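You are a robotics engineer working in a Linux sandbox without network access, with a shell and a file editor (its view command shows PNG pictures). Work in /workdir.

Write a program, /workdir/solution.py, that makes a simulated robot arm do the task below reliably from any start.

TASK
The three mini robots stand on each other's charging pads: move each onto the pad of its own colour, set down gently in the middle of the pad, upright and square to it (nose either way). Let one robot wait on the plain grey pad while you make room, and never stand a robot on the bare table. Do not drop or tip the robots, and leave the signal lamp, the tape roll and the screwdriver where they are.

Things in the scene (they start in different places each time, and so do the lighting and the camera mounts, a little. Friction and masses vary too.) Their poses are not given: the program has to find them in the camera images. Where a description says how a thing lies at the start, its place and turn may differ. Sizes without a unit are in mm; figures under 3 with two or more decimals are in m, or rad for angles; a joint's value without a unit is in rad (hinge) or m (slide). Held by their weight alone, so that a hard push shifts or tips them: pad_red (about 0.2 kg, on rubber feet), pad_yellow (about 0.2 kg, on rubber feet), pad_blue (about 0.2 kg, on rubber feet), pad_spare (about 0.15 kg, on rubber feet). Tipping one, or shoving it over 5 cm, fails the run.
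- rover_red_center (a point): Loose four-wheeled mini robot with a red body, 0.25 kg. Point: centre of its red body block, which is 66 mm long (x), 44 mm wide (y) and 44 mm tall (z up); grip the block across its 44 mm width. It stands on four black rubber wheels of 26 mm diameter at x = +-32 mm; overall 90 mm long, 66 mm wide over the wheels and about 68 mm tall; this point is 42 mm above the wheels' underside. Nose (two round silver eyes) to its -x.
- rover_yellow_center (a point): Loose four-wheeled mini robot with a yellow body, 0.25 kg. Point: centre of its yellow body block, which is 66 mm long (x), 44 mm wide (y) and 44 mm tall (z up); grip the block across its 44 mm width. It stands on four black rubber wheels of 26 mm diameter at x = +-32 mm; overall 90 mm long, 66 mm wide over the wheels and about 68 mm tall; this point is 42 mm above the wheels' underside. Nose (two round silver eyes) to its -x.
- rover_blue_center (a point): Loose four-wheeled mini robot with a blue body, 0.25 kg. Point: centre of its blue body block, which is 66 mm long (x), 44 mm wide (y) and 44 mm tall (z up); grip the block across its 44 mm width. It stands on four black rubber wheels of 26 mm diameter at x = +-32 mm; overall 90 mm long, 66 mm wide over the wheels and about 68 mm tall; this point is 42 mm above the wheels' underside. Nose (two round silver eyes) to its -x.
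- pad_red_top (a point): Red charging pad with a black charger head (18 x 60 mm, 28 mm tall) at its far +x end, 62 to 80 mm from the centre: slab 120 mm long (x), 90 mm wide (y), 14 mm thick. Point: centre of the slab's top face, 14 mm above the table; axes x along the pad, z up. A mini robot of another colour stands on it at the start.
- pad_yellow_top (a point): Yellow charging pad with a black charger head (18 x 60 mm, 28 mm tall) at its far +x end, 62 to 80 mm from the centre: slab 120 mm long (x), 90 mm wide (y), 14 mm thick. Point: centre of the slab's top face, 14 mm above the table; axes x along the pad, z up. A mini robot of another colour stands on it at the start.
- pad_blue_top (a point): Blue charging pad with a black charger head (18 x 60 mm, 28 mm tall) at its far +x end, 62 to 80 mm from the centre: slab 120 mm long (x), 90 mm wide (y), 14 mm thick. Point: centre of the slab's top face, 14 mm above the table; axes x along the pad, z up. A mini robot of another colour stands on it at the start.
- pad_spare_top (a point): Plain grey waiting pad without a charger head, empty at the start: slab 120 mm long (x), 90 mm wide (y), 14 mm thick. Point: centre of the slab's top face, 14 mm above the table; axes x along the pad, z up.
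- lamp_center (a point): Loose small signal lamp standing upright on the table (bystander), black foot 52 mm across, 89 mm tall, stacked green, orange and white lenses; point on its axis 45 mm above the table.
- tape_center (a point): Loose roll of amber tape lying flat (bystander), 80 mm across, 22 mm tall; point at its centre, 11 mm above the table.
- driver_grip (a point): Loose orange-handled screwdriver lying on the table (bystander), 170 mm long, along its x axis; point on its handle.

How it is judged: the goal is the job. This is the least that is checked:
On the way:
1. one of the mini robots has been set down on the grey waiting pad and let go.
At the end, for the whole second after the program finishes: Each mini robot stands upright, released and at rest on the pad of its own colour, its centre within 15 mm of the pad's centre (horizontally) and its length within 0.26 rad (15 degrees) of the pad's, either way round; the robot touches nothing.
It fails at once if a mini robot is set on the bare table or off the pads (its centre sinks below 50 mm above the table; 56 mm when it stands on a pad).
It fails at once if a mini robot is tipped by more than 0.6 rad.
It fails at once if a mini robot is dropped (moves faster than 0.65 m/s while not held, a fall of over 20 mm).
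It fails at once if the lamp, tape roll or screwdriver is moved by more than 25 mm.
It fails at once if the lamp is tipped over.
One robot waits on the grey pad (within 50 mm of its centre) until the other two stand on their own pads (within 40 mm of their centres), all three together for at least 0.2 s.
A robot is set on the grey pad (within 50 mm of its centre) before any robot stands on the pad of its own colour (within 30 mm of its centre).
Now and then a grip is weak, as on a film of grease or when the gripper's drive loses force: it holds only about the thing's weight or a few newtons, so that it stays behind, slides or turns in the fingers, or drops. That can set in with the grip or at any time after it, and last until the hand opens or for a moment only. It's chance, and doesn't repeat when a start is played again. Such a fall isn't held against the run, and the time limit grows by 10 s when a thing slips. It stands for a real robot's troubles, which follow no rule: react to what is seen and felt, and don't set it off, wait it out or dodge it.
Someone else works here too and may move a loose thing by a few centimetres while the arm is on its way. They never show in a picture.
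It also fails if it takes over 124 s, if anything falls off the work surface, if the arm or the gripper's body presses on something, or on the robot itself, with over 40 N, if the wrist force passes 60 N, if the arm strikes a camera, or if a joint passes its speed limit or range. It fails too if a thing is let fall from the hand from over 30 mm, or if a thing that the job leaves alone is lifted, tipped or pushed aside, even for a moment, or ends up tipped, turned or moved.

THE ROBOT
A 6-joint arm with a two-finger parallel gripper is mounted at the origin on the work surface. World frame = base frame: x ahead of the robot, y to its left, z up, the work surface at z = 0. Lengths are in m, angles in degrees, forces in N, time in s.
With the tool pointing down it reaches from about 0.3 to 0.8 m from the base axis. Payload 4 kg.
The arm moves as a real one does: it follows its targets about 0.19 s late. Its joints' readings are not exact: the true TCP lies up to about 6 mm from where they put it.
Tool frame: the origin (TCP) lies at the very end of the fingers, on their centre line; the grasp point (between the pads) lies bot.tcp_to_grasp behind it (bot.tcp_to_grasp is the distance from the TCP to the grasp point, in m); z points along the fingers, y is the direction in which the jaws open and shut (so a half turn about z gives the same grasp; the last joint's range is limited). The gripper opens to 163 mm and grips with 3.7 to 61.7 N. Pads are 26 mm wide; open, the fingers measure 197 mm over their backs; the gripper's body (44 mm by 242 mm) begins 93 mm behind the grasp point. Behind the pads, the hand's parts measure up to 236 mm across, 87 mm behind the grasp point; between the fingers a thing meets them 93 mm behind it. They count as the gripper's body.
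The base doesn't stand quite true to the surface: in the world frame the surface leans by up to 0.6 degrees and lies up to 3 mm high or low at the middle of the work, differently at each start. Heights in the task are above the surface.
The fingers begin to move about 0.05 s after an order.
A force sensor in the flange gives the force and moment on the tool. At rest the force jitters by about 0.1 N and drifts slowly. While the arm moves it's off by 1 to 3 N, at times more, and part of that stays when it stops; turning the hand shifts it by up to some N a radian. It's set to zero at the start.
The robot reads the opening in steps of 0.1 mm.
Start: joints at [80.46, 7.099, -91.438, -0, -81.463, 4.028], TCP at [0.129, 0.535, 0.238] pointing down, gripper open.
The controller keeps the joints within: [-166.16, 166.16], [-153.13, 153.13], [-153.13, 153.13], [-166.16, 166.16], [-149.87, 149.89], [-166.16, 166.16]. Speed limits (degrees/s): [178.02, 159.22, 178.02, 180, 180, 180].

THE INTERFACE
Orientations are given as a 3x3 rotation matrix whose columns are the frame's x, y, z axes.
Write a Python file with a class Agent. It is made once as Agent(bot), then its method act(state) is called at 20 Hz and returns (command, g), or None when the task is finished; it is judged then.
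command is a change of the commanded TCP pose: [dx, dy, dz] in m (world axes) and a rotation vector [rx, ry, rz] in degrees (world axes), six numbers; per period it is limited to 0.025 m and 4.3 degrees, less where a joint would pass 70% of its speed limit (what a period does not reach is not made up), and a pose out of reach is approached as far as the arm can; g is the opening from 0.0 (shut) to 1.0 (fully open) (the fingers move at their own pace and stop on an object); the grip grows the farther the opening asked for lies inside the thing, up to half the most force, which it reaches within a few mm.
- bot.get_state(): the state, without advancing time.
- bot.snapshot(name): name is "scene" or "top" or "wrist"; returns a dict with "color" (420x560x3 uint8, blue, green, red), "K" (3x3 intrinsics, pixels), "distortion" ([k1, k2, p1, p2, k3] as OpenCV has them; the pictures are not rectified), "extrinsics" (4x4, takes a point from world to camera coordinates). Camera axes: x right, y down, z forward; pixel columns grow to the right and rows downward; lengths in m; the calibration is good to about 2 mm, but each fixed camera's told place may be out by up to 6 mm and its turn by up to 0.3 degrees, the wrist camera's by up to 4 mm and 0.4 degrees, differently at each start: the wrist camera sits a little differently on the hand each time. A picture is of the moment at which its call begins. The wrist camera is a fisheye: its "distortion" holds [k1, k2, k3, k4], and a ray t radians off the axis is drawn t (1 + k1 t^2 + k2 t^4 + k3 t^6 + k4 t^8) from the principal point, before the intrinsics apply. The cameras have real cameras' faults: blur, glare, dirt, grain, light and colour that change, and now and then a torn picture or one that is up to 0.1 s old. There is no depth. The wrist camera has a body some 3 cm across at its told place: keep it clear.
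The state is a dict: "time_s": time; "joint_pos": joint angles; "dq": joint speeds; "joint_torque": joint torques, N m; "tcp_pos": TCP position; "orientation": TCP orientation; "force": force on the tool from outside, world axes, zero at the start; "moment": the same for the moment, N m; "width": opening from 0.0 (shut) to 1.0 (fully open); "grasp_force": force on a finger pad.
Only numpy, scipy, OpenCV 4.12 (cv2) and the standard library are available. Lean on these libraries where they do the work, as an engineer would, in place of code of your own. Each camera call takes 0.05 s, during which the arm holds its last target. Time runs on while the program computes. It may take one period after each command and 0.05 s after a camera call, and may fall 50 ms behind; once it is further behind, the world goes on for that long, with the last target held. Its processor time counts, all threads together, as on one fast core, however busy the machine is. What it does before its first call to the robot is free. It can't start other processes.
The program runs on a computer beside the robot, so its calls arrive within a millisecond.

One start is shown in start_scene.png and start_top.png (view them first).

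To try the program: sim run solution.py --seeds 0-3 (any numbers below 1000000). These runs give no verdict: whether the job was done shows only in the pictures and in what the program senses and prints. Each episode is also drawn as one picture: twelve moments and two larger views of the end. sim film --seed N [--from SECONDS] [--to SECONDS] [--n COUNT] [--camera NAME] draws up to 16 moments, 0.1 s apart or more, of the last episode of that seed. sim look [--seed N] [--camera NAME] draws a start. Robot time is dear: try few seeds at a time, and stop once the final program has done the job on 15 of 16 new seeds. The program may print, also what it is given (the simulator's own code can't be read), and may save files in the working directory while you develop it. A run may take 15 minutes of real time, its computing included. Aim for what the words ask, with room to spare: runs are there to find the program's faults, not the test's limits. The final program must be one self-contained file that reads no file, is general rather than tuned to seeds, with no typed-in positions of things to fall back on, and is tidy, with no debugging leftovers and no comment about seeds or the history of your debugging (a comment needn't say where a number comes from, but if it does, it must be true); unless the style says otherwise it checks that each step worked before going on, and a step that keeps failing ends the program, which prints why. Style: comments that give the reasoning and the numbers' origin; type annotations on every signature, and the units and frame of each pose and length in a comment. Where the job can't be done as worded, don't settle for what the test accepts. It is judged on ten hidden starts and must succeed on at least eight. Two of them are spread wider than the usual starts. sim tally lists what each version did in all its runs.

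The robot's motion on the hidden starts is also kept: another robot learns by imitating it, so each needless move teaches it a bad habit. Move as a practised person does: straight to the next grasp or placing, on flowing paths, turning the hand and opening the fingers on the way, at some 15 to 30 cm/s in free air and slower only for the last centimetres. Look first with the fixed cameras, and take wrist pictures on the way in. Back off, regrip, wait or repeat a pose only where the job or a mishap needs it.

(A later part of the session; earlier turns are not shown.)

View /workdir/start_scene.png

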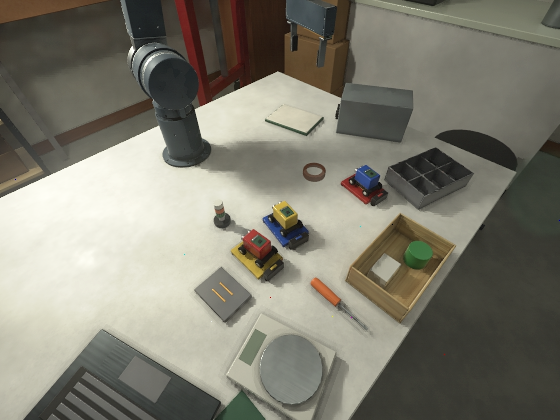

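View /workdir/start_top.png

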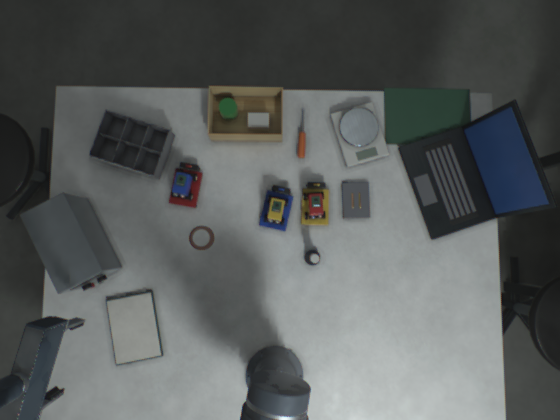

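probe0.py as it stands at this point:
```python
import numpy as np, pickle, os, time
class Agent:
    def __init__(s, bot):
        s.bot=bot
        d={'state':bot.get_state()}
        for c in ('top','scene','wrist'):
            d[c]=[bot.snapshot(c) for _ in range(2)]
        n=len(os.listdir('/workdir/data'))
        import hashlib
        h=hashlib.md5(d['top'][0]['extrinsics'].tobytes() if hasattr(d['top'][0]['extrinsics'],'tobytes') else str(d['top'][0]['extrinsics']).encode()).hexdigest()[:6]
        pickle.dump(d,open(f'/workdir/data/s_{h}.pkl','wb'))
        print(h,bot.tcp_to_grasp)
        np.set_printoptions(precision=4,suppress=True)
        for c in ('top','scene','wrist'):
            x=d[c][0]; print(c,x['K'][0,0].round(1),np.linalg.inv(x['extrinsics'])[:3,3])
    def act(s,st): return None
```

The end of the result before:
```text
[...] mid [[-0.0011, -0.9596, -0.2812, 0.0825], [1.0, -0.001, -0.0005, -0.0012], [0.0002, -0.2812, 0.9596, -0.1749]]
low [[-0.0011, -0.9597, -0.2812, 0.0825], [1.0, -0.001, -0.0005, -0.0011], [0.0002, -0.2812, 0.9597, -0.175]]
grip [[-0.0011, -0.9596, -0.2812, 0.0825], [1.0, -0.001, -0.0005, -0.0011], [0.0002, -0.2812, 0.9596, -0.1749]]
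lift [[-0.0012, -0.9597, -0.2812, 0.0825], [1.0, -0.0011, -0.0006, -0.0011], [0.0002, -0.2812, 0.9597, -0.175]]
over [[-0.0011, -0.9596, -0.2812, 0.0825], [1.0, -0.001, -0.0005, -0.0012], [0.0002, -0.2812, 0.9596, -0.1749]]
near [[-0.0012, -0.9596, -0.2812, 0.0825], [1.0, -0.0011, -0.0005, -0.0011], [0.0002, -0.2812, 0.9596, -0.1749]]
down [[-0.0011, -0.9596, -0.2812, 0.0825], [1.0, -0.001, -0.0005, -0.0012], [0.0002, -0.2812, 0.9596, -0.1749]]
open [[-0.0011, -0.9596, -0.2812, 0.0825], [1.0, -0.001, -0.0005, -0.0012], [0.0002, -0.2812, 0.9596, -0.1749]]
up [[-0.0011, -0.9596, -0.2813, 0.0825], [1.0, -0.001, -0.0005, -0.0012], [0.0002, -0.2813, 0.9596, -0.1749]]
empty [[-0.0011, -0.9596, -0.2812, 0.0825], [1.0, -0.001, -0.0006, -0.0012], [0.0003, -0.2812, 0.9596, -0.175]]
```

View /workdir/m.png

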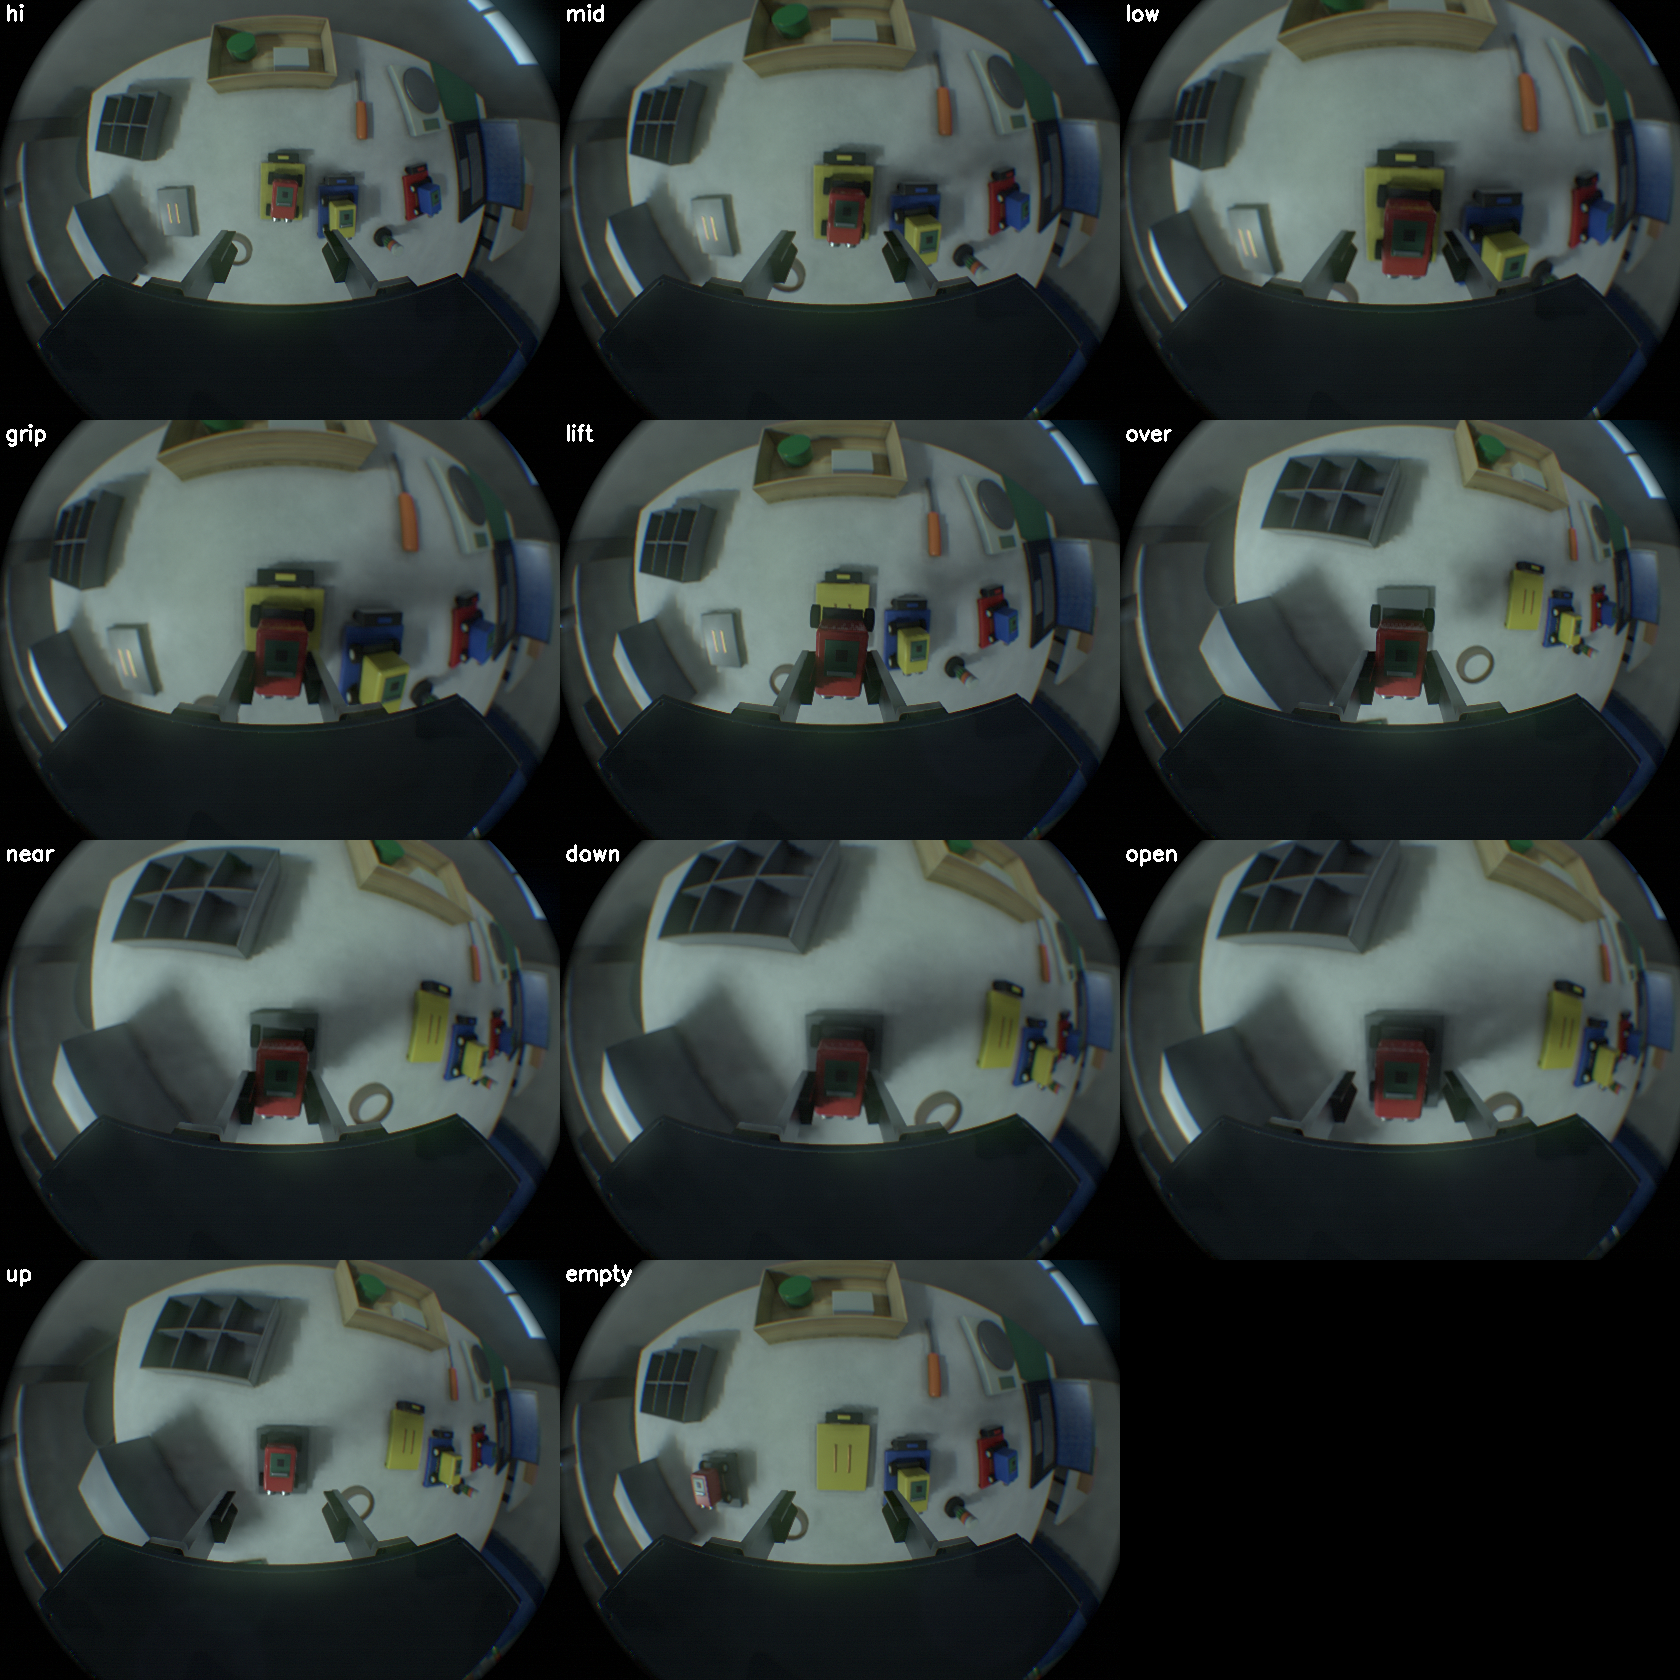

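```bash
cd /workdir; python3 - <<'E'
import pickle,numpy as np,cv2
np.set_printoptions(precision=4,suppress=True,linewidth=200)
log,im=pickle.load(open('data/probe1.pkl','rb'))
for i,(st,p,g) in enumerate(log):
    if i%3==0 or 115<i<135: print(i,round(st['time_s'],2),p,st['tcp_pos'],g,round(st['width']*163,1),round(st['grasp_force'],1),st['force'].round(1),st['moment'].round(2))
I=[]
for tag,c,st,s in im:
    if c=='wrist' and tag in('mid','low','grip','lift','open','empty'):
        x=s['color'][140:320,210:350]; x=(255*(x/255.)**.6).astype('uint8');I.append(cv2.resize(x,None,fx=4,fy=4,interpolation=cv2.INTER_CUBIC))
cv2.imwrite('m.png',np.vstack([np.hstack(I[i:i+3]) for i in (0,3)]))
E
```

View /workdir/m.png

```text
0 0.0 [0.1292 0.5343 0.2382] [0.129  0.5346 0.2382] 0.55 163.0 0.0 [0. 0. 0.] [0. 0. 0.]
3 0.15 [0.1326 0.5305 0.238 ] [0.129  0.5346 0.2382] 0.55 150.9 0.0 [-0.   0.2 -0.1] [ 0. -0. -0.]
6 0.3 [0.1399 0.5225 0.2377] [0.1301 0.5343 0.2401] 0.55 122.3 0.0 [-0.3  1.2  0.2] [0.03 0.02 0.01]
9 0.45 [0.1506 0.5107 0.2372] [0.1357 0.5276 0.2396] 0.55 94.5 0.0 [-0.7  1.   0.6] [0.02 0.01 0.  ]
12 0.65 [0.1643 0.4954 0.2366] [0.1465 0.5152 0.2382] 0.55 89.7 0.0 [-0.4  1.2 -0.7] [0.02 0.02 0.01]
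15 0.8 [0.1808 0.4771 0.2358] [0.1575 0.5034 0.2374] 0.55 89.6 0.0 [-1.2 -0.1  0. ] [0.02 0.02 0.02]
18 0.95 [0.1996 0.4563 0.235 ] [0.1724 0.4866 0.2366] 0.55 89.6 0.0 [-1.1  0.6 -0. ] [0.01 0.01 0.02]
21 1.15 [0.2204 0.4332 0.234 ] [0.1944 0.4623 0.236 ] 0.55 89.6 0.0 [-2.5 -0.7 -1.5] [-0.02  0.02  0.02]
24 1.3 [0.2428 0.4083 0.233 ] [0.2106 0.445  0.235 ] 0.55 89.6 0.0 [-2.7  0.1  2. ] [0.03 0.02 0.02]
27 1.45 [0.2666 0.382  0.2319] [0.2312 0.4219 0.2338] 0.55 89.6 0.0 [-0.8  0.7 -0.8] [0.   0.02 0.02]
30 1.65 [0.2912 0.3547 0.2308] [0.2614 0.3884 0.2328] 0.55 89.6 0.0 [-3.2  0.3 -0.5] [-0.06 -0.03  0.01]
33 1.8 [0.3163 0.3268 0.2297] [0.2802 0.3675 0.232 ] 0.55 89.6 0.0 [-4.8  0.7  1.2] [0.02 0.05 0.02]
36 1.95 [0.3417 0.2987 0.2285] [0.3032 0.3422 0.2308] 0.55 89.6 0.0 [-2.6  0.3 -0.8] [-0.    0.03  0.02]
39 2.1 [0.3668 0.2708 0.2274] [0.3281 0.3145 0.2297] 0.55 89.6 0.0 [-4.6 -0.4 -0.2] [-0.    0.03  0.01]
42 2.3 [0.3914 0.2435 0.2263] [0.3569 0.282  0.2291] 0.55 89.6 0.0 [-4.3  0.2  0.5] [0.01 0.04 0.02]
45 2.45 [0.4151 0.2173 0.2252] [0.377  0.2569 0.2266] 0.55 89.6 0.0 [-6.  -1.8  0. ] [-0.01  0.05  0.01]
48 2.6 [0.4376 0.1924 0.2242] [0.4005 0.2309 0.2253] 0.55 89.6 0.0 [-7.   0.4  0.3] [-0.01  0.03  0.01]
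51 2.8 [0.4584 0.1693 0.2232] [0.4288 0.1994 0.2239] 0.55 89.6 0.0 [-7.  -0.5  1.1] [-0.02  0.03  0.01]
54 2.95 [0.4772 0.1484 0.2224] [0.4459 0.18   0.2233] 0.55 89.6 0.0 [-9.2 -0.6  0.5] [ 0.01  0.04 -0.01]
57 3.1 [0.4937 0.1302 0.2216] [0.4649 0.1592 0.2226] 0.55 89.6 0.0 [-8.1 -0.2 -0.4] [-0.01  0.04 -0.01]
60 3.3 [0.5074 0.1149 0.221 ] [0.4876 0.134  0.2214] 0.55 89.6 0.0 [-8.5 -0.1 -0.5] [-0.04  0.02 -0.02]
63 3.45 [0.5181 0.1031 0.2205] [0.4999 0.1218 0.2213] 0.55 89.6 0.0 [-8.7  1.   0.8] [-0.    0.04 -0.02]
66 3.6 [0.5253 0.0951 0.2202] [0.5119 0.1099 0.2212] 0.55 89.6 0.0 [-8.4  0.2 -1.4] [-0.01  0.04 -0.03]
69 3.75 [0.5288 0.0913 0.22  ] [0.5211 0.0999 0.2204] 0.55 89.6 0.0 [-7.4  1.2 -0.6] [-0.01  0.03 -0.03]
72 3.95 [0.529 0.091 0.22 ] [0.5273 0.093  0.2202] 0.55 89.6 0.0 [-9.2  0.7 -0.4] [-0.02  0.03 -0.03]
75 4.1 [0.529 0.091 0.22 ] [0.5286 0.0917 0.2204] 0.55 89.6 0.0 [-9.4  1.4 -0.8] [ 0.    0.06 -0.02]
78 4.25 [0.529 0.091 0.22 ] [0.5289 0.0914 0.2205] 0.55 89.6 0.0 [-9.2  1.  -0.7] [ 0.01  0.06 -0.03]
81 4.4 [0.529 0.091 0.218] [0.529  0.0913 0.2204] 0.55 89.6 0.0 [-9.5  1.2 -0.4] [ 0.    0.06 -0.03]
84 4.6 [0.529  0.091  0.1941] [0.5293 0.0913 0.2201] 0.55 89.6 0.0 [-9.5  0.7  0. ] [-0.    0.09 -0.03]
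87 4.75 [0.529  0.091  0.1576] [0.5326 0.0921 0.2098] 0.55 89.6 0.0 [-7.9  1.   2.6] [-0.    0.02 -0.04]
90 4.9 [0.529  0.091  0.1274] [0.5308 0.0916 0.1779] 0.55 89.6 0.0 [-9.2  1.1  0.4] [-0.01  0.05 -0.03]
93 5.05 [0.529 0.091 0.12 ] [0.5295 0.0912 0.1443] 0.55 89.6 0.0 [-10.2   0.5  -0.3] [-0.    0.04 -0.03]
96 5.2 [0.529 0.091 0.12 ] [0.5281 0.0909 0.1245] 0.55 89.6 0.0 [-8.8  0.9 -0.3] [-0.01  0.04 -0.02]
99 5.35 [0.529 0.091 0.12 ] [0.5295 0.0912 0.1219] 0.55 89.6 0.0 [-8.9  0.4  0.4] [-0.    0.03 -0.03]
102 5.5 [0.529 0.091 0.12 ] [0.5298 0.0913 0.1214] 0.55 89.6 0.0 [-9.   0.2  0.6] [-0.01  0.04 -0.04]
105 5.8 [0.529  0.091  0.1157] [0.5293 0.0912 0.1208] 0.55 89.6 0.0 [-9.1  0.5  0.7] [-0.    0.05 -0.04]
108 5.95 [0.529  0.091  0.1049] [0.5297 0.0913 0.1192] 0.55 89.6 0.0 [-9.8  1.   0.4] [-0.    0.04 -0.03]
111 6.1 [0.529  0.091  0.0902] [0.5296 0.0912 0.1112] 0.55 89.6 0.0 [-9.1  1.2  0.5] [-0.    0.05 -0.04]
114 6.25 [0.529  0.091  0.0746] [0.529  0.0911 0.0978] 0.55 89.6 0.0 [-8.9  1.6  1.3] [-0.    0.04 -0.03]
116 6.35 [0.529  0.091  0.0651] [0.5289 0.0911 0.0878] 0.55 89.6 0.0 [-9.6  0.2 -0.3] [-0.    0.04 -0.05]
117 6.4 [0.529  0.091  0.0609] [0.5288 0.091  0.0826] 0.55 89.6 0.0 [-9.1  1.7  1.2] [-0.    0.03 -0.03]
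118 6.45 [0.529  0.091  0.0573] [0.5288 0.0911 0.0776] 0.55 89.6 0.0 [-8.1  0.6 -0. ] [-0.    0.03 -0.03]
119 6.5 [0.529  0.091  0.0543] [0.5287 0.0911 0.0727] 0.55 89.6 0.0 [-8.2 -0.1  0. ] [-0.01  0.03 -0.04]
120 6.55 [0.529 0.091 0.052] [0.5287 0.091  0.0681] 0.55 89.6 0.0 [-8.5  2.1  0.7] [-0.    0.04 -0.03]
121 6.6 [0.529  0.091  0.0505] [0.5287 0.091  0.0639] 0.55 89.6 0.0 [-8.5  0.8 -0.3] [-0.    0.04 -0.03]
122 6.65 [0.529 0.091 0.05 ] [0.5286 0.091  0.0601] 0.55 89.6 0.0 [-8.6  0.6  0.4] [ 0.01  0.03 -0.02]
123 6.7 [0.529 0.091 0.05 ] [0.5286 0.091  0.0569] 0.55 89.6 0.0 [-10.   -0.6   0.7] [-0.01  0.04 -0.04]
124 6.75 [0.529 0.091 0.05 ] [0.5286 0.091  0.0543] 0.55 89.6 0.0 [-8.5  0.5  0.2] [-0.01  0.04 -0.04]
125 6.8 [0.529 0.091 0.05 ] [0.5286 0.091  0.0526] 0.55 89.6 0.0 [-8.6  1.  -0.7] [-0.    0.03 -0.03]
126 6.85 [0.529 0.091 0.05 ] [0.5286 0.091  0.0515] 0.55 89.6 0.0 [-8.7  1.4 -0.2] [ 0.    0.04 -0.02]
127 6.9 [0.529 0.091 0.05 ] [0.5288 0.0911 0.0511] 0.55 89.6 0.0 [-8.6  1.1 -0.1] [ 0.02  0.05 -0.03]
128 6.95 [0.529 0.091 0.05 ] [0.5291 0.091  0.051 ] 0.55 89.6 0.0 [-8.5  1.2  0.4] [-0.01  0.04 -0.02]
129 7.0 [0.529 0.091 0.05 ] [0.5293 0.091  0.051 ] 0.55 89.6 0.0 [-8.1  1.   0.5] [-0.    0.03 -0.03]
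130 7.05 [0.529 0.091 0.05 ] [0.5294 0.0911 0.051 ] 0.55 89.6 0.0 [-7.9  0.6  0.1] [-0.    0.04 -0.03]
131 7.1 [0.529 0.091 0.05 ] [0.5295 0.0911 0.051 ] 0.55 89.6 0.0 [-8.3  0.6  0.3] [-0.    0.04 -0.04]
132 7.15 [0.529 0.091 0.05 ] [0.5295 0.0911 0.051 ] 0.55 89.6 0.0 [-8.3  0.7  0.6] [-0.01  0.03 -0.04]
133 7.2 [0.529 0.091 0.05 ] [0.5295 0.0911 0.051 ] 0.2 89.6 0.0 [-8.5  0.5  0.4] [-0.    0.03 -0.04]
134 7.3 [0.529 0.091 0.05 ] [0.5292 0.091  0.0506] 0.2 89.6 0.0 [-8.7  0.3  0.1] [-0.01  0.04 -0.04]
135 7.35 [0.529 0.091 0.05 ] [0.5291 0.091  0.0505] 0.2 85.4 0.0 [-8.9  0.2  0.5] [-0.01  0.04 -0.04]
138 7.5 [0.529 0.091 0.05 ] [0.529  0.091  0.0503] 0.2 58.7 0.0 [-8.9  0.7  0.8] [-0.    0.04 -0.03]
141 7.65 [0.529 0.091 0.05 ] [0.529  0.0909 0.0503] 0.2 44.9 29.8 [-8.7  0.4  0.4] [ 0.01  0.04 -0.01]
144 7.8 [0.529 0.091 0.05 ] [0.5291 0.0909 0.0503] 0.2 44.9 29.8 [-8.8  0.5  0.8] [ 0.01  0.04 -0.01]
147 7.95 [0.529 0.091 0.05 ] [0.529  0.0909 0.0503] 0.2 44.9 29.8 [-8.7  0.4  0.3] [ 0.    0.03 -0.01]
150 8.1 [0.529 0.091 0.05 ] [0.5291 0.0909 0.0503] 0.2 44.9 29.8 [-8.7  0.4  0.6] [ 0.01  0.04 -0.02]
153 8.25 [0.529 0.091 0.05 ] [0.5291 0.0909 0.0503] 0.2 44.9 29.8 [-8.7  0.3  0.3] [ 0.01  0.03 -0.01]
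156 8.4 [0.529 0.091 0.05 ] [0.5291 0.0909 0.0503] 0.2 44.9 29.8 [-8.5  0.5  0.5] [ 0.01  0.03 -0.02]
159 8.55 [0.529  0.091  0.0519] [0.5291 0.0909 0.0503] 0.2 44.9 29.8 [-8.6  0.6  0.7] [ 0.01  0.04 -0.02]
162 8.75 [0.529  0.091  0.0748] [0.5291 0.0909 0.0503] 0.2 44.9 29.8 [-8.4  0.5  0.4] [ 0.02  0.01 -0.02]
165 8.9 [0.529  0.091  0.1113] [0.524  0.0897 0.0579] 0.2 44.9 29.8 [-10.1  -0.3  -5.8] [-0.02  0.16 -0.04]
168 9.05 [0.529  0.091  0.1451] [0.5263 0.0902 0.0892] 0.2 44.9 29.8 [-7.1  0.7 -3.6] [ 0.01  0.04 -0.03]
171 9.2 [0.529 0.091 0.16 ] [0.5283 0.0907 0.1254] 0.2 44.9 29.8 [-7.9  1.1 -1.4] [ 0.    0.07 -0.04]
174 9.35 [0.529 0.091 0.16 ] [0.5294 0.091  0.1508] 0.2 44.9 29.8 [-9.2  0.1 -1.6] [ 0.    0.07 -0.04]
177 9.5 [0.529 0.091 0.16 ] [0.5289 0.0909 0.1576] 0.2 44.9 29.8 [-8.2  0.4 -3. ] [ 0.    0.06 -0.04]
180 9.65 [0.529 0.091 0.16 ] [0.5281 0.0906 0.1581] 0.2 44.9 29.8 [-8.3  0.7 -2.6] [-0.    0.07 -0.02]
183 9.95 [0.5286 0.0941 0.16  ] [0.5288 0.0909 0.1597] 0.2 44.9 29.8 [-9.4  0.5 -3.2] [-0.    0.08 -0.04]
186 10.1 [0.5267 0.1092 0.16  ] [0.529  0.0911 0.1601] 0.2 44.9 29.8 [-8.8 -0.1 -3.3] [-0.07  0.07 -0.04]
189 10.3 [0.5235 0.1342 0.16  ] [0.5278 0.1037 0.1614] 0.2 44.9 29.8 [-7.3 -0.7 -3. ] [-0.04  0.07 -0.04]
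192 10.45 [0.5195 0.1663 0.16  ] [0.5258 0.1218 0.162 ] 0.2 44.9 29.8 [-8.4 -0.1 -0.8] [-0.07  0.06 -0.04]
195 10.65 [0.5149 0.2026 0.16  ] [0.5212 0.1571 0.1611] 0.2 44.9 29.8 [-8.3  0.2 -3.2] [ 0.    0.06 -0.04]
198 10.8 [0.5101 0.2404 0.16  ] [0.5175 0.1847 0.1609] 0.2 44.9 29.8 [-9.6  0.9 -3.3] [-0.06  0.07 -0.04]
201 11.0 [0.5055 0.2767 0.16  ] [0.5122 0.2292 0.161 ] 0.2 44.9 29.8 [-8.5 -0.8 -2.6] [ 0.03  0.06 -0.04]
204 11.15 [0.5015 0.3088 0.16  ] [0.508  0.2587 0.1609] 0.2 44.9 29.8 [-8.  -0.4 -3.1] [-0.03  0.07 -0.05]
207 11.35 [0.4983 0.3338 0.16  ] [0.5032 0.2994 0.1608] 0.2 44.9 29.8 [-7.8  1.9 -3.1] [ 0.07  0.07 -0.03]
210 11.5 [0.4964 0.3489 0.16  ] [0.4999 0.3211 0.1604] 0.2 44.9 29.8 [-9.  0. -3.] [ 0.    0.08 -0.04]
213 11.7 [0.496 0.352 0.16 ] [0.4974 0.3442 0.1602] 0.2 44.9 29.8 [-9.3  0.7 -3.6] [ 0.07  0.07 -0.04]
216 11.85 [0.496 0.352 0.16 ] [0.4962 0.3499 0.16  ] 0.2 44.9 29.8 [-9.1 -0.3 -2. ] [ 0.02  0.06 -0.06]
219 12.0 [0.496 0.352 0.16 ] [0.4962 0.3512 0.1605] 0.2 44.9 29.8 [-8.2 -0.7 -3.1] [ 0.01  0.07 -0.05]
222 12.15 [0.496 0.352 0.16 ] [0.4961 0.3517 0.1606] 0.2 44.9 29.8 [-8.5 -0.2 -3. ] [-0.    0.07 -0.05]
225 12.35 [0.496  0.352  0.1393] [0.496  0.3519 0.1602] 0.2 44.9 29.8 [-8.4 -0.5 -2.4] [ 0.    0.07 -0.05]
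228 12.5 [0.496  0.352  0.1007] [0.4986 0.3542 0.1541] 0.2 44.9 29.8 [-9.2  1.2  1.2] [ 0.04 -0.   -0.03]
231 12.65 [0.496 0.352 0.08 ] [0.4977 0.3535 0.1229] 0.2 44.9 29.8 [-8.5  0.7 -1. ] [-0.    0.07 -0.03]
234 12.8 [0.496 0.352 0.08 ] [0.4953 0.3516 0.091 ] 0.2 44.9 29.8 [-8.5  0.4 -3.8] [-0.    0.08 -0.03]
237 12.95 [0.496 0.352 0.08 ] [0.4956 0.3518 0.0818] 0.2 44.9 29.8 [-8.7  0.8 -2.2] [-0.    0.07 -0.04]
240 13.1 [0.496 0.352 0.08 ] [0.4967 0.3527 0.0816] 0.2 44.9 29.8 [-8.8  0.4 -2.2] [ 0.01  0.05 -0.04]
243 13.3 [0.496  0.352  0.0798] [0.4962 0.3523 0.0807] 0.2 44.9 29.8 [-8.8  0.9 -1.9] [-0.    0.07 -0.04]
246 13.45 [0.496 0.352 0.079] [0.4961 0.3523 0.0805] 0.2 44.9 29.8 [-8.6  0.3 -1.9] [-0.01  0.06 -0.03]
249 13.6 [0.496  0.352  0.0776] [0.4962 0.3523 0.0803] 0.2 44.9 29.8 [-8.5  0.6 -1.9] [-0.    0.06 -0.03]
252 13.75 [0.496  0.352  0.0758] [0.4963 0.3524 0.0798] 0.2 44.9 29.8 [-8.4  0.8 -2. ] [ 0.    0.07 -0.04]
255 13.9 [0.496  0.352  0.0735] [0.4962 0.3523 0.0777] 0.2 44.9 29.8 [-8.8  1.1 -2.7] [ 0.01  0.07 -0.03]
258 14.05 [0.496  0.352  0.0708] [0.496  0.3521 0.075 ] 0.2 44.9 29.8 [-8.5  0.6 -1.9] [-0.    0.07 -0.03]
261 14.2 [0.496 0.352 0.068] [0.496  0.3521 0.0725] 0.2 44.9 29.8 [-8.1  1.  -1.8] [ 0.01  0.06 -0.03]
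264 14.35 [0.496 0.352 0.065] [0.496  0.3522 0.0698] 0.2 44.9 29.8 [-9.   0.4 -1.9] [-0.    0.06 -0.04]
267 14.5 [0.496 0.352 0.062] [0.496  0.3521 0.0669] 0.2 44.9 29.8 [-9.4  1.4 -3.2] [ 0.    0.07 -0.03]
270 14.65 [0.496 0.352 0.059] [0.496  0.3521 0.0639] 0.2 44.9 29.8 [-8.7  0.6 -2. ] [ 0.    0.07 -0.03]
273 14.8 [0.496  0.352  0.0562] [0.496  0.3521 0.0609] 0.2 44.9 29.8 [-8.6  0.7 -2.3] [-0.    0.06 -0.03]
276 14.95 [0.496  0.352  0.0535] [0.496  0.3521 0.058 ] 0.2 44.9 29.8 [-9.3  0.7 -2.3] [ 0.01  0.07 -0.03]
279 15.1 [0.496  0.352  0.0512] [0.4959 0.3521 0.0552] 0.2 44.9 29.8 [-9.1 -0.6 -1.8] [-0.01  0.06 -0.05]
282 15.25 [0.496  0.352  0.0494] [0.496  0.3521 0.0528] 0.2 44.9 29.8 [-8.7  0.7 -3.1] [ 0.    0.07 -0.03]
285 15.4 [0.496 0.352 0.048] [0.4959 0.3521 0.0507] 0.2 44.9 29.8 [-9.1 -0.   1.1] [-0.06  0.23 -0.02]
288 15.55 [0.496  0.352  0.0472] [0.496  0.3521 0.0505] 0.2 44.9 29.8 [-12.9  -2.8  15.4] [-0.58  0.96 -0.02]
291 15.7 [0.496 0.352 0.047] [0.496  0.3522 0.0503] 0.2 44.9 29.8 [-15.5  -4.5  25.1] [-0.9   1.47 -0.03]
294 15.85 [0.496 0.352 0.047] [0.4961 0.3522 0.0503] 0.2 44.9 29.8 [-16.4  -4.6  27.8] [-1.05  1.64 -0.04]
297 16.0 [0.496 0.352 0.047] [0.4961 0.3522 0.0503] 0.2 44.9 29.8 [-16.6  -5.1  27.8] [-1.08  1.63 -0.04]
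300 16.15 [0.496 0.352 0.047] [0.4962 0.3522 0.0503] 0.2 44.9 29.8 [-16.3  -4.8  28. ] [-1.07  1.63 -0.04]
303 16.35 [0.496 0.352 0.047] [0.4969 0.3529 0.0496] 0.55 49.2 0.0 [-8.4  0.1  0.9] [ 0.04 -0.04 -0.05]
306 16.5 [0.496 0.352 0.047] [0.4963 0.3524 0.0473] 0.55 75.8 0.0 [-9.   0.4 -0. ] [-0.    0.05 -0.03]
309 16.65 [0.496 0.352 0.047] [0.4962 0.3523 0.0471] 0.55 89.0 0.0 [-8.8  0.9  0.5] [-0.01  0.04 -0.04]
312 16.8 [0.496 0.352 0.047] [0.4962 0.3523 0.0471] 0.55 89.6 0.0 [-9.   0.7  0.4] [-0.    0.04 -0.03]
315 16.95 [0.496 0.352 0.047] [0.4962 0.3523 0.0471] 0.55 89.6 0.0 [-9.2  0.5  0.5] [ 0.    0.04 -0.03]
318 17.15 [0.496  0.352  0.0542] [0.4962 0.3523 0.0471] 0.55 89.6 0.0 [-8.8  0.8  0.4] [ 0.    0.04 -0.04]
321 17.3 [0.496  0.352  0.0843] [0.4945 0.351  0.0476] 0.55 89.6 0.0 [-8.3  0.4 -0.8] [ 0.01  0.02 -0.04]
324 17.45 [0.496  0.352  0.1227] [0.4921 0.349  0.0641] 0.55 89.6 0.0 [-9.   1.  -0.4] [-0.    0.06 -0.03]
327 17.6 [0.496  0.352  0.1528] [0.4947 0.3511 0.1009] 0.55 89.6 0.0 [-9.2  1.   0.3] [ 0.    0.04 -0.03]
330 17.75 [0.496 0.352 0.16 ] [0.4958 0.352  0.1359] 0.55 89.6 0.0 [-9.1  1.4  1. ] [ 0.    0.05 -0.02]
333 17.9 [0.496 0.352 0.16 ] [0.4965 0.3525 0.1554] 0.55 89.6 0.0 [-8.3  1.   0.5] [ 0.    0.05 -0.03]
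336 18.05 [0.496 0.352 0.16 ] [0.4955 0.3517 0.158 ] 0.55 89.6 0.0 [-8.8  0.9 -0.4] [ 0.    0.06 -0.03]
339 18.2 [0.496 0.352 0.16 ] [0.4953 0.3516 0.1586] 0.55 89.6 0.0 [-8.5  0.3  0. ] [-0.    0.04 -0.04]
342 18.5 [0.4969 0.3451 0.16  ] [0.4958 0.352  0.1597] 0.55 89.6 0.0 [-9.3  0.3  0.1] [ 0.    0.05 -0.04]
345 18.65 [0.4992 0.3265 0.16  ] [0.4964 0.3515 0.1618] 0.55 89.6 0.0 [-8.6  1.5 -0.2] [ 0.07  0.05 -0.04]
348 18.8 [0.5027 0.2988 0.16  ] [0.4975 0.338  0.1617] 0.55 89.6 0.0 [-8.1  1.7  0.3] [ 0.04  0.05 -0.03]
351 18.95 [0.507 0.265 0.16 ] [0.5005 0.3133 0.1606] 0.55 89.6 0.0 [-8.1  1.2 -0.7] [ 0.03  0.05 -0.04]
354 19.1 [0.5117 0.2278 0.16  ] [0.505  0.2823 0.1609] 0.55 89.6 0.0 [-8.9  2.  -0.5] [ 0.02  0.05 -0.02]
357 19.25 [0.5165 0.1902 0.16  ] [0.5095 0.2472 0.1611] 0.55 89.6 0.0 [-7.3  1.   0.5] [ 0.02  0.06 -0.02]
360 19.4 [0.5209 0.155  0.16  ] [0.5142 0.2101 0.1612] 0.55 89.6 0.0 [-8.  -0.6 -0.2] [-0.    0.05 -0.04]
363 19.55 [0.5247 0.1249 0.16  ] [0.5187 0.1737 0.1613] 0.55 89.6 0.0 [-8.4  0.6 -0.3] [-0.01  0.03 -0.02]
366 19.7 [0.5275 0.1029 0.16  ] [0.5227 0.141  0.1613] 0.55 89.6 0.0 [-10.   -0.6   0.7] [-0.03  0.04 -0.03]
369 19.85 [0.5289 0.0918 0.16  ] [0.5259 0.1147 0.1612] 0.55 89.6 0.0 [-8.5  0.1 -0.7] [-0.04  0.05 -0.04]
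372 20.0 [0.529 0.091 0.16 ] [0.5281 0.0982 0.1608] 0.55 89.6 0.0 [-8.8  0.7 -0.2] [-0.04  0.05 -0.02]
375 20.15 [0.529 0.091 0.16 ] [0.5289 0.0925 0.1604] 0.55 89.6 0.0 [-9.   1.1 -0.2] [-0.02  0.04 -0.03]
378 20.3 [0.529 0.091 0.16 ] [0.529  0.0917 0.1603] 0.55 89.6 0.0 [-9.   1.  -0.6] [ 0.    0.05 -0.03]
```

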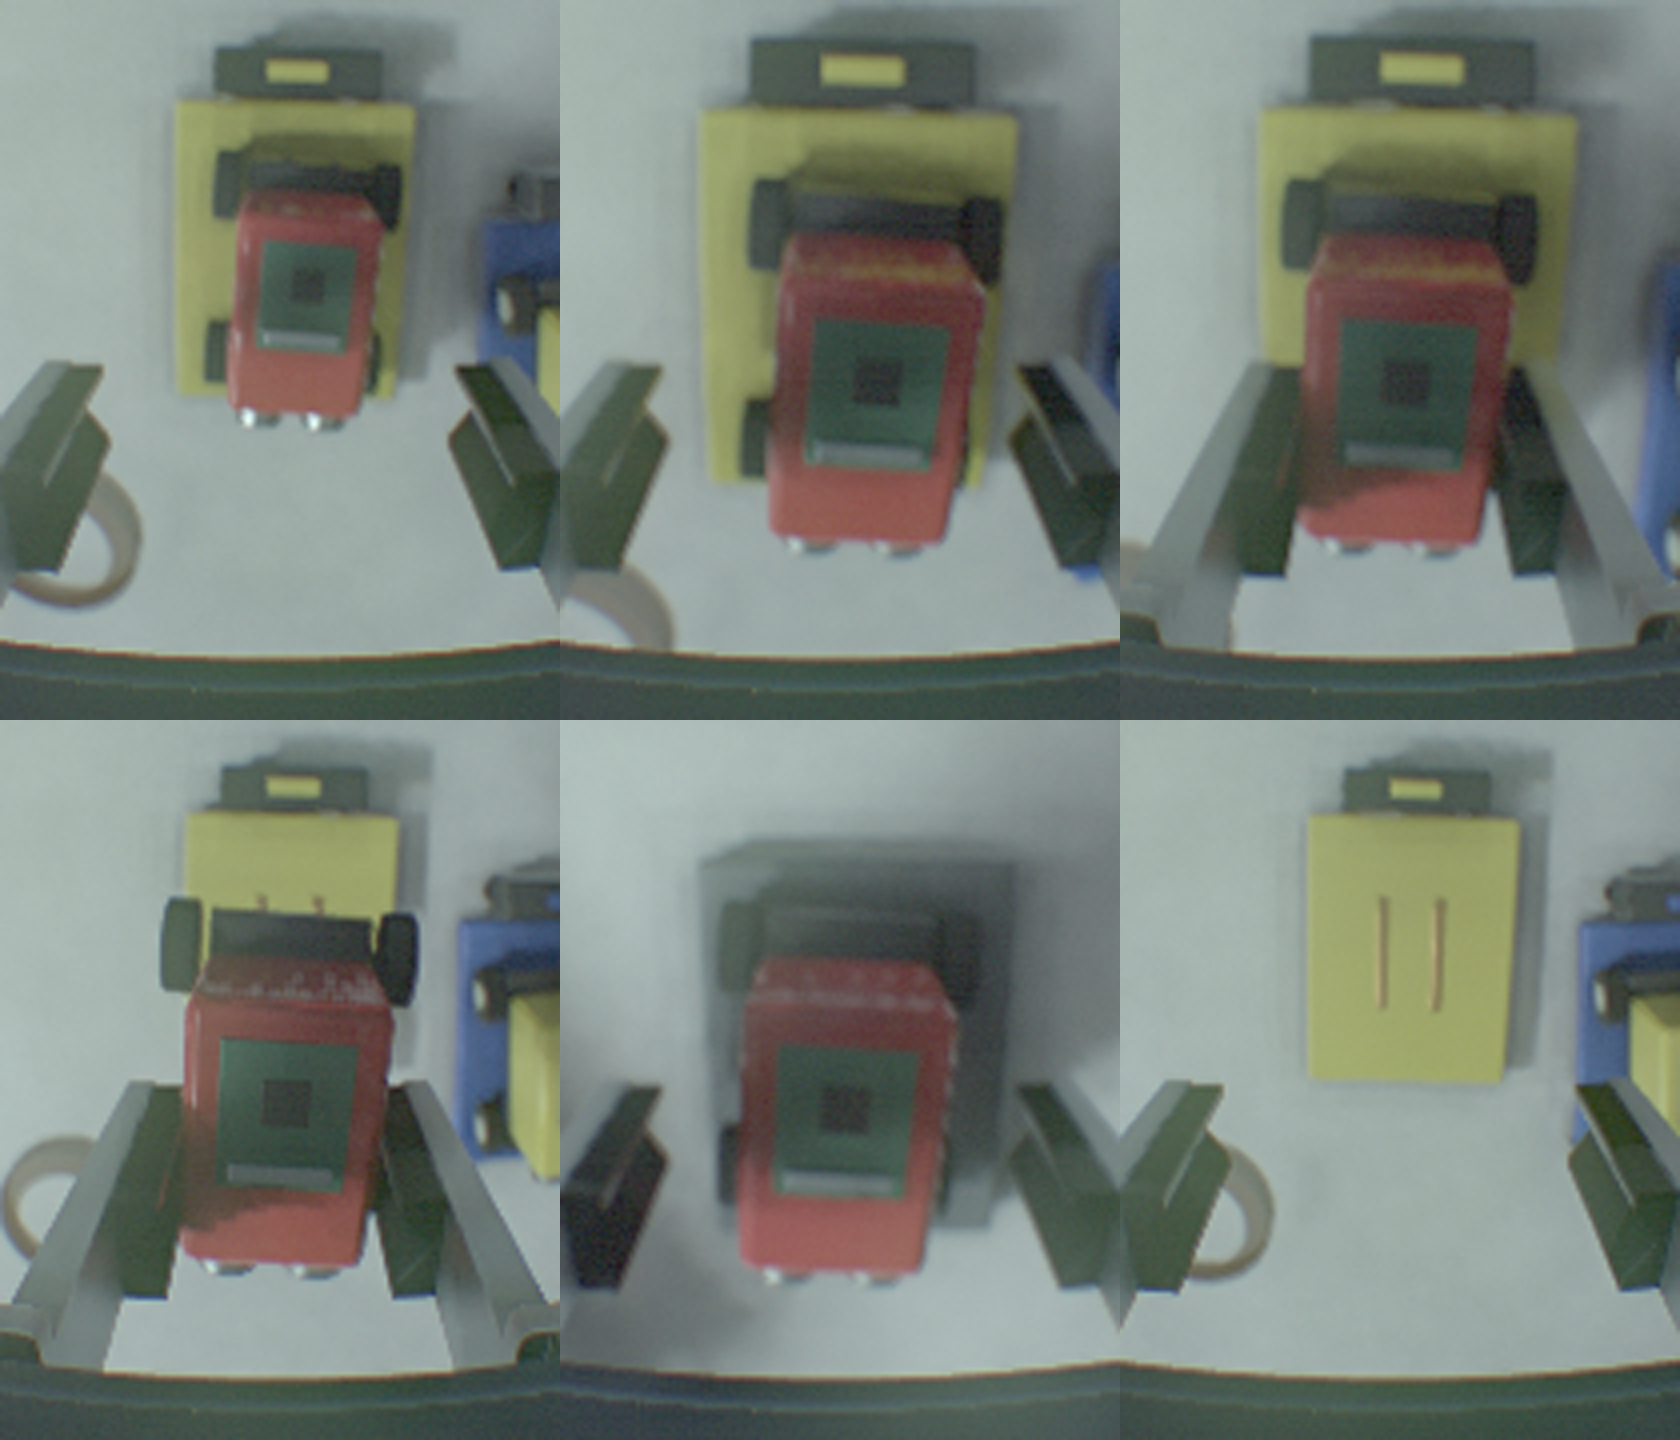

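```bash
cd /workdir; sim run probe0.py --seeds 8-15 | grep -c ran; python3 - <<'E'
import pickle,numpy as np,cv2,glob
np.set_printoptions(precision=4,suppress=True,linewidth=200)
log,im=pickle.load(open('data/probe1.pkl','rb'))
W={t:s for t,c,st,s in im if c=='wrist'}
def ortho(s,c,z,h=.07,res=.00025):
    g=np.arange(-h,h,res);X,Y=np.meshgrid(c[0]-g,c[1]-g,indexing='ij')
    P=np.stack([X,Y,X*0+z],-1).reshape(-1,3)@s['extrinsics'][:3,:3].T+s['extrinsics'][:3,3]
    uv=cv2.fisheye.projectPoints(P[None],np.zeros(3),np.zeros(3),s['K'],np.array(s['distortion']))[0].reshape(*X.shape,2).astype('f4')
    o=cv2.remap(s['color'],uv,None,cv2.INTER_CUBIC);o=(255*(o/255.)**.6).astype('uint8')
    for k in range(0,560,40): o[k,::4]=255;o[::4,k]=255
    return o
A=(.529,.091)
cv2.imwrite('m.png',np.vstack([np.hstack([ortho(W[t],A,.078) for t in('hi','mid','low')]),np.hstack([ortho(W['grip'],A,.078),ortho(W['empty'],A,.014),ortho(W['low'],A,.014)])]))
rows=[]
for f in sorted(glob.glob('/workdir/data/s_*')):
    d=pickle.load(open(f,'rb'))
    rows.append(np.hstack([d['top'][0]['color'][110:310,120:430],d['scene'][0]['color'][130:330,130:440]]))
rows+=[rows[0]*0]*(15-len(rows))
cv2.imwrite('m2.png',np.vstack([np.hstack(rows[i:i+3]) for i in range(0,15,3)]))
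E
```

View /workdir/m.png

View /workdir/m2.png

```text
8
```

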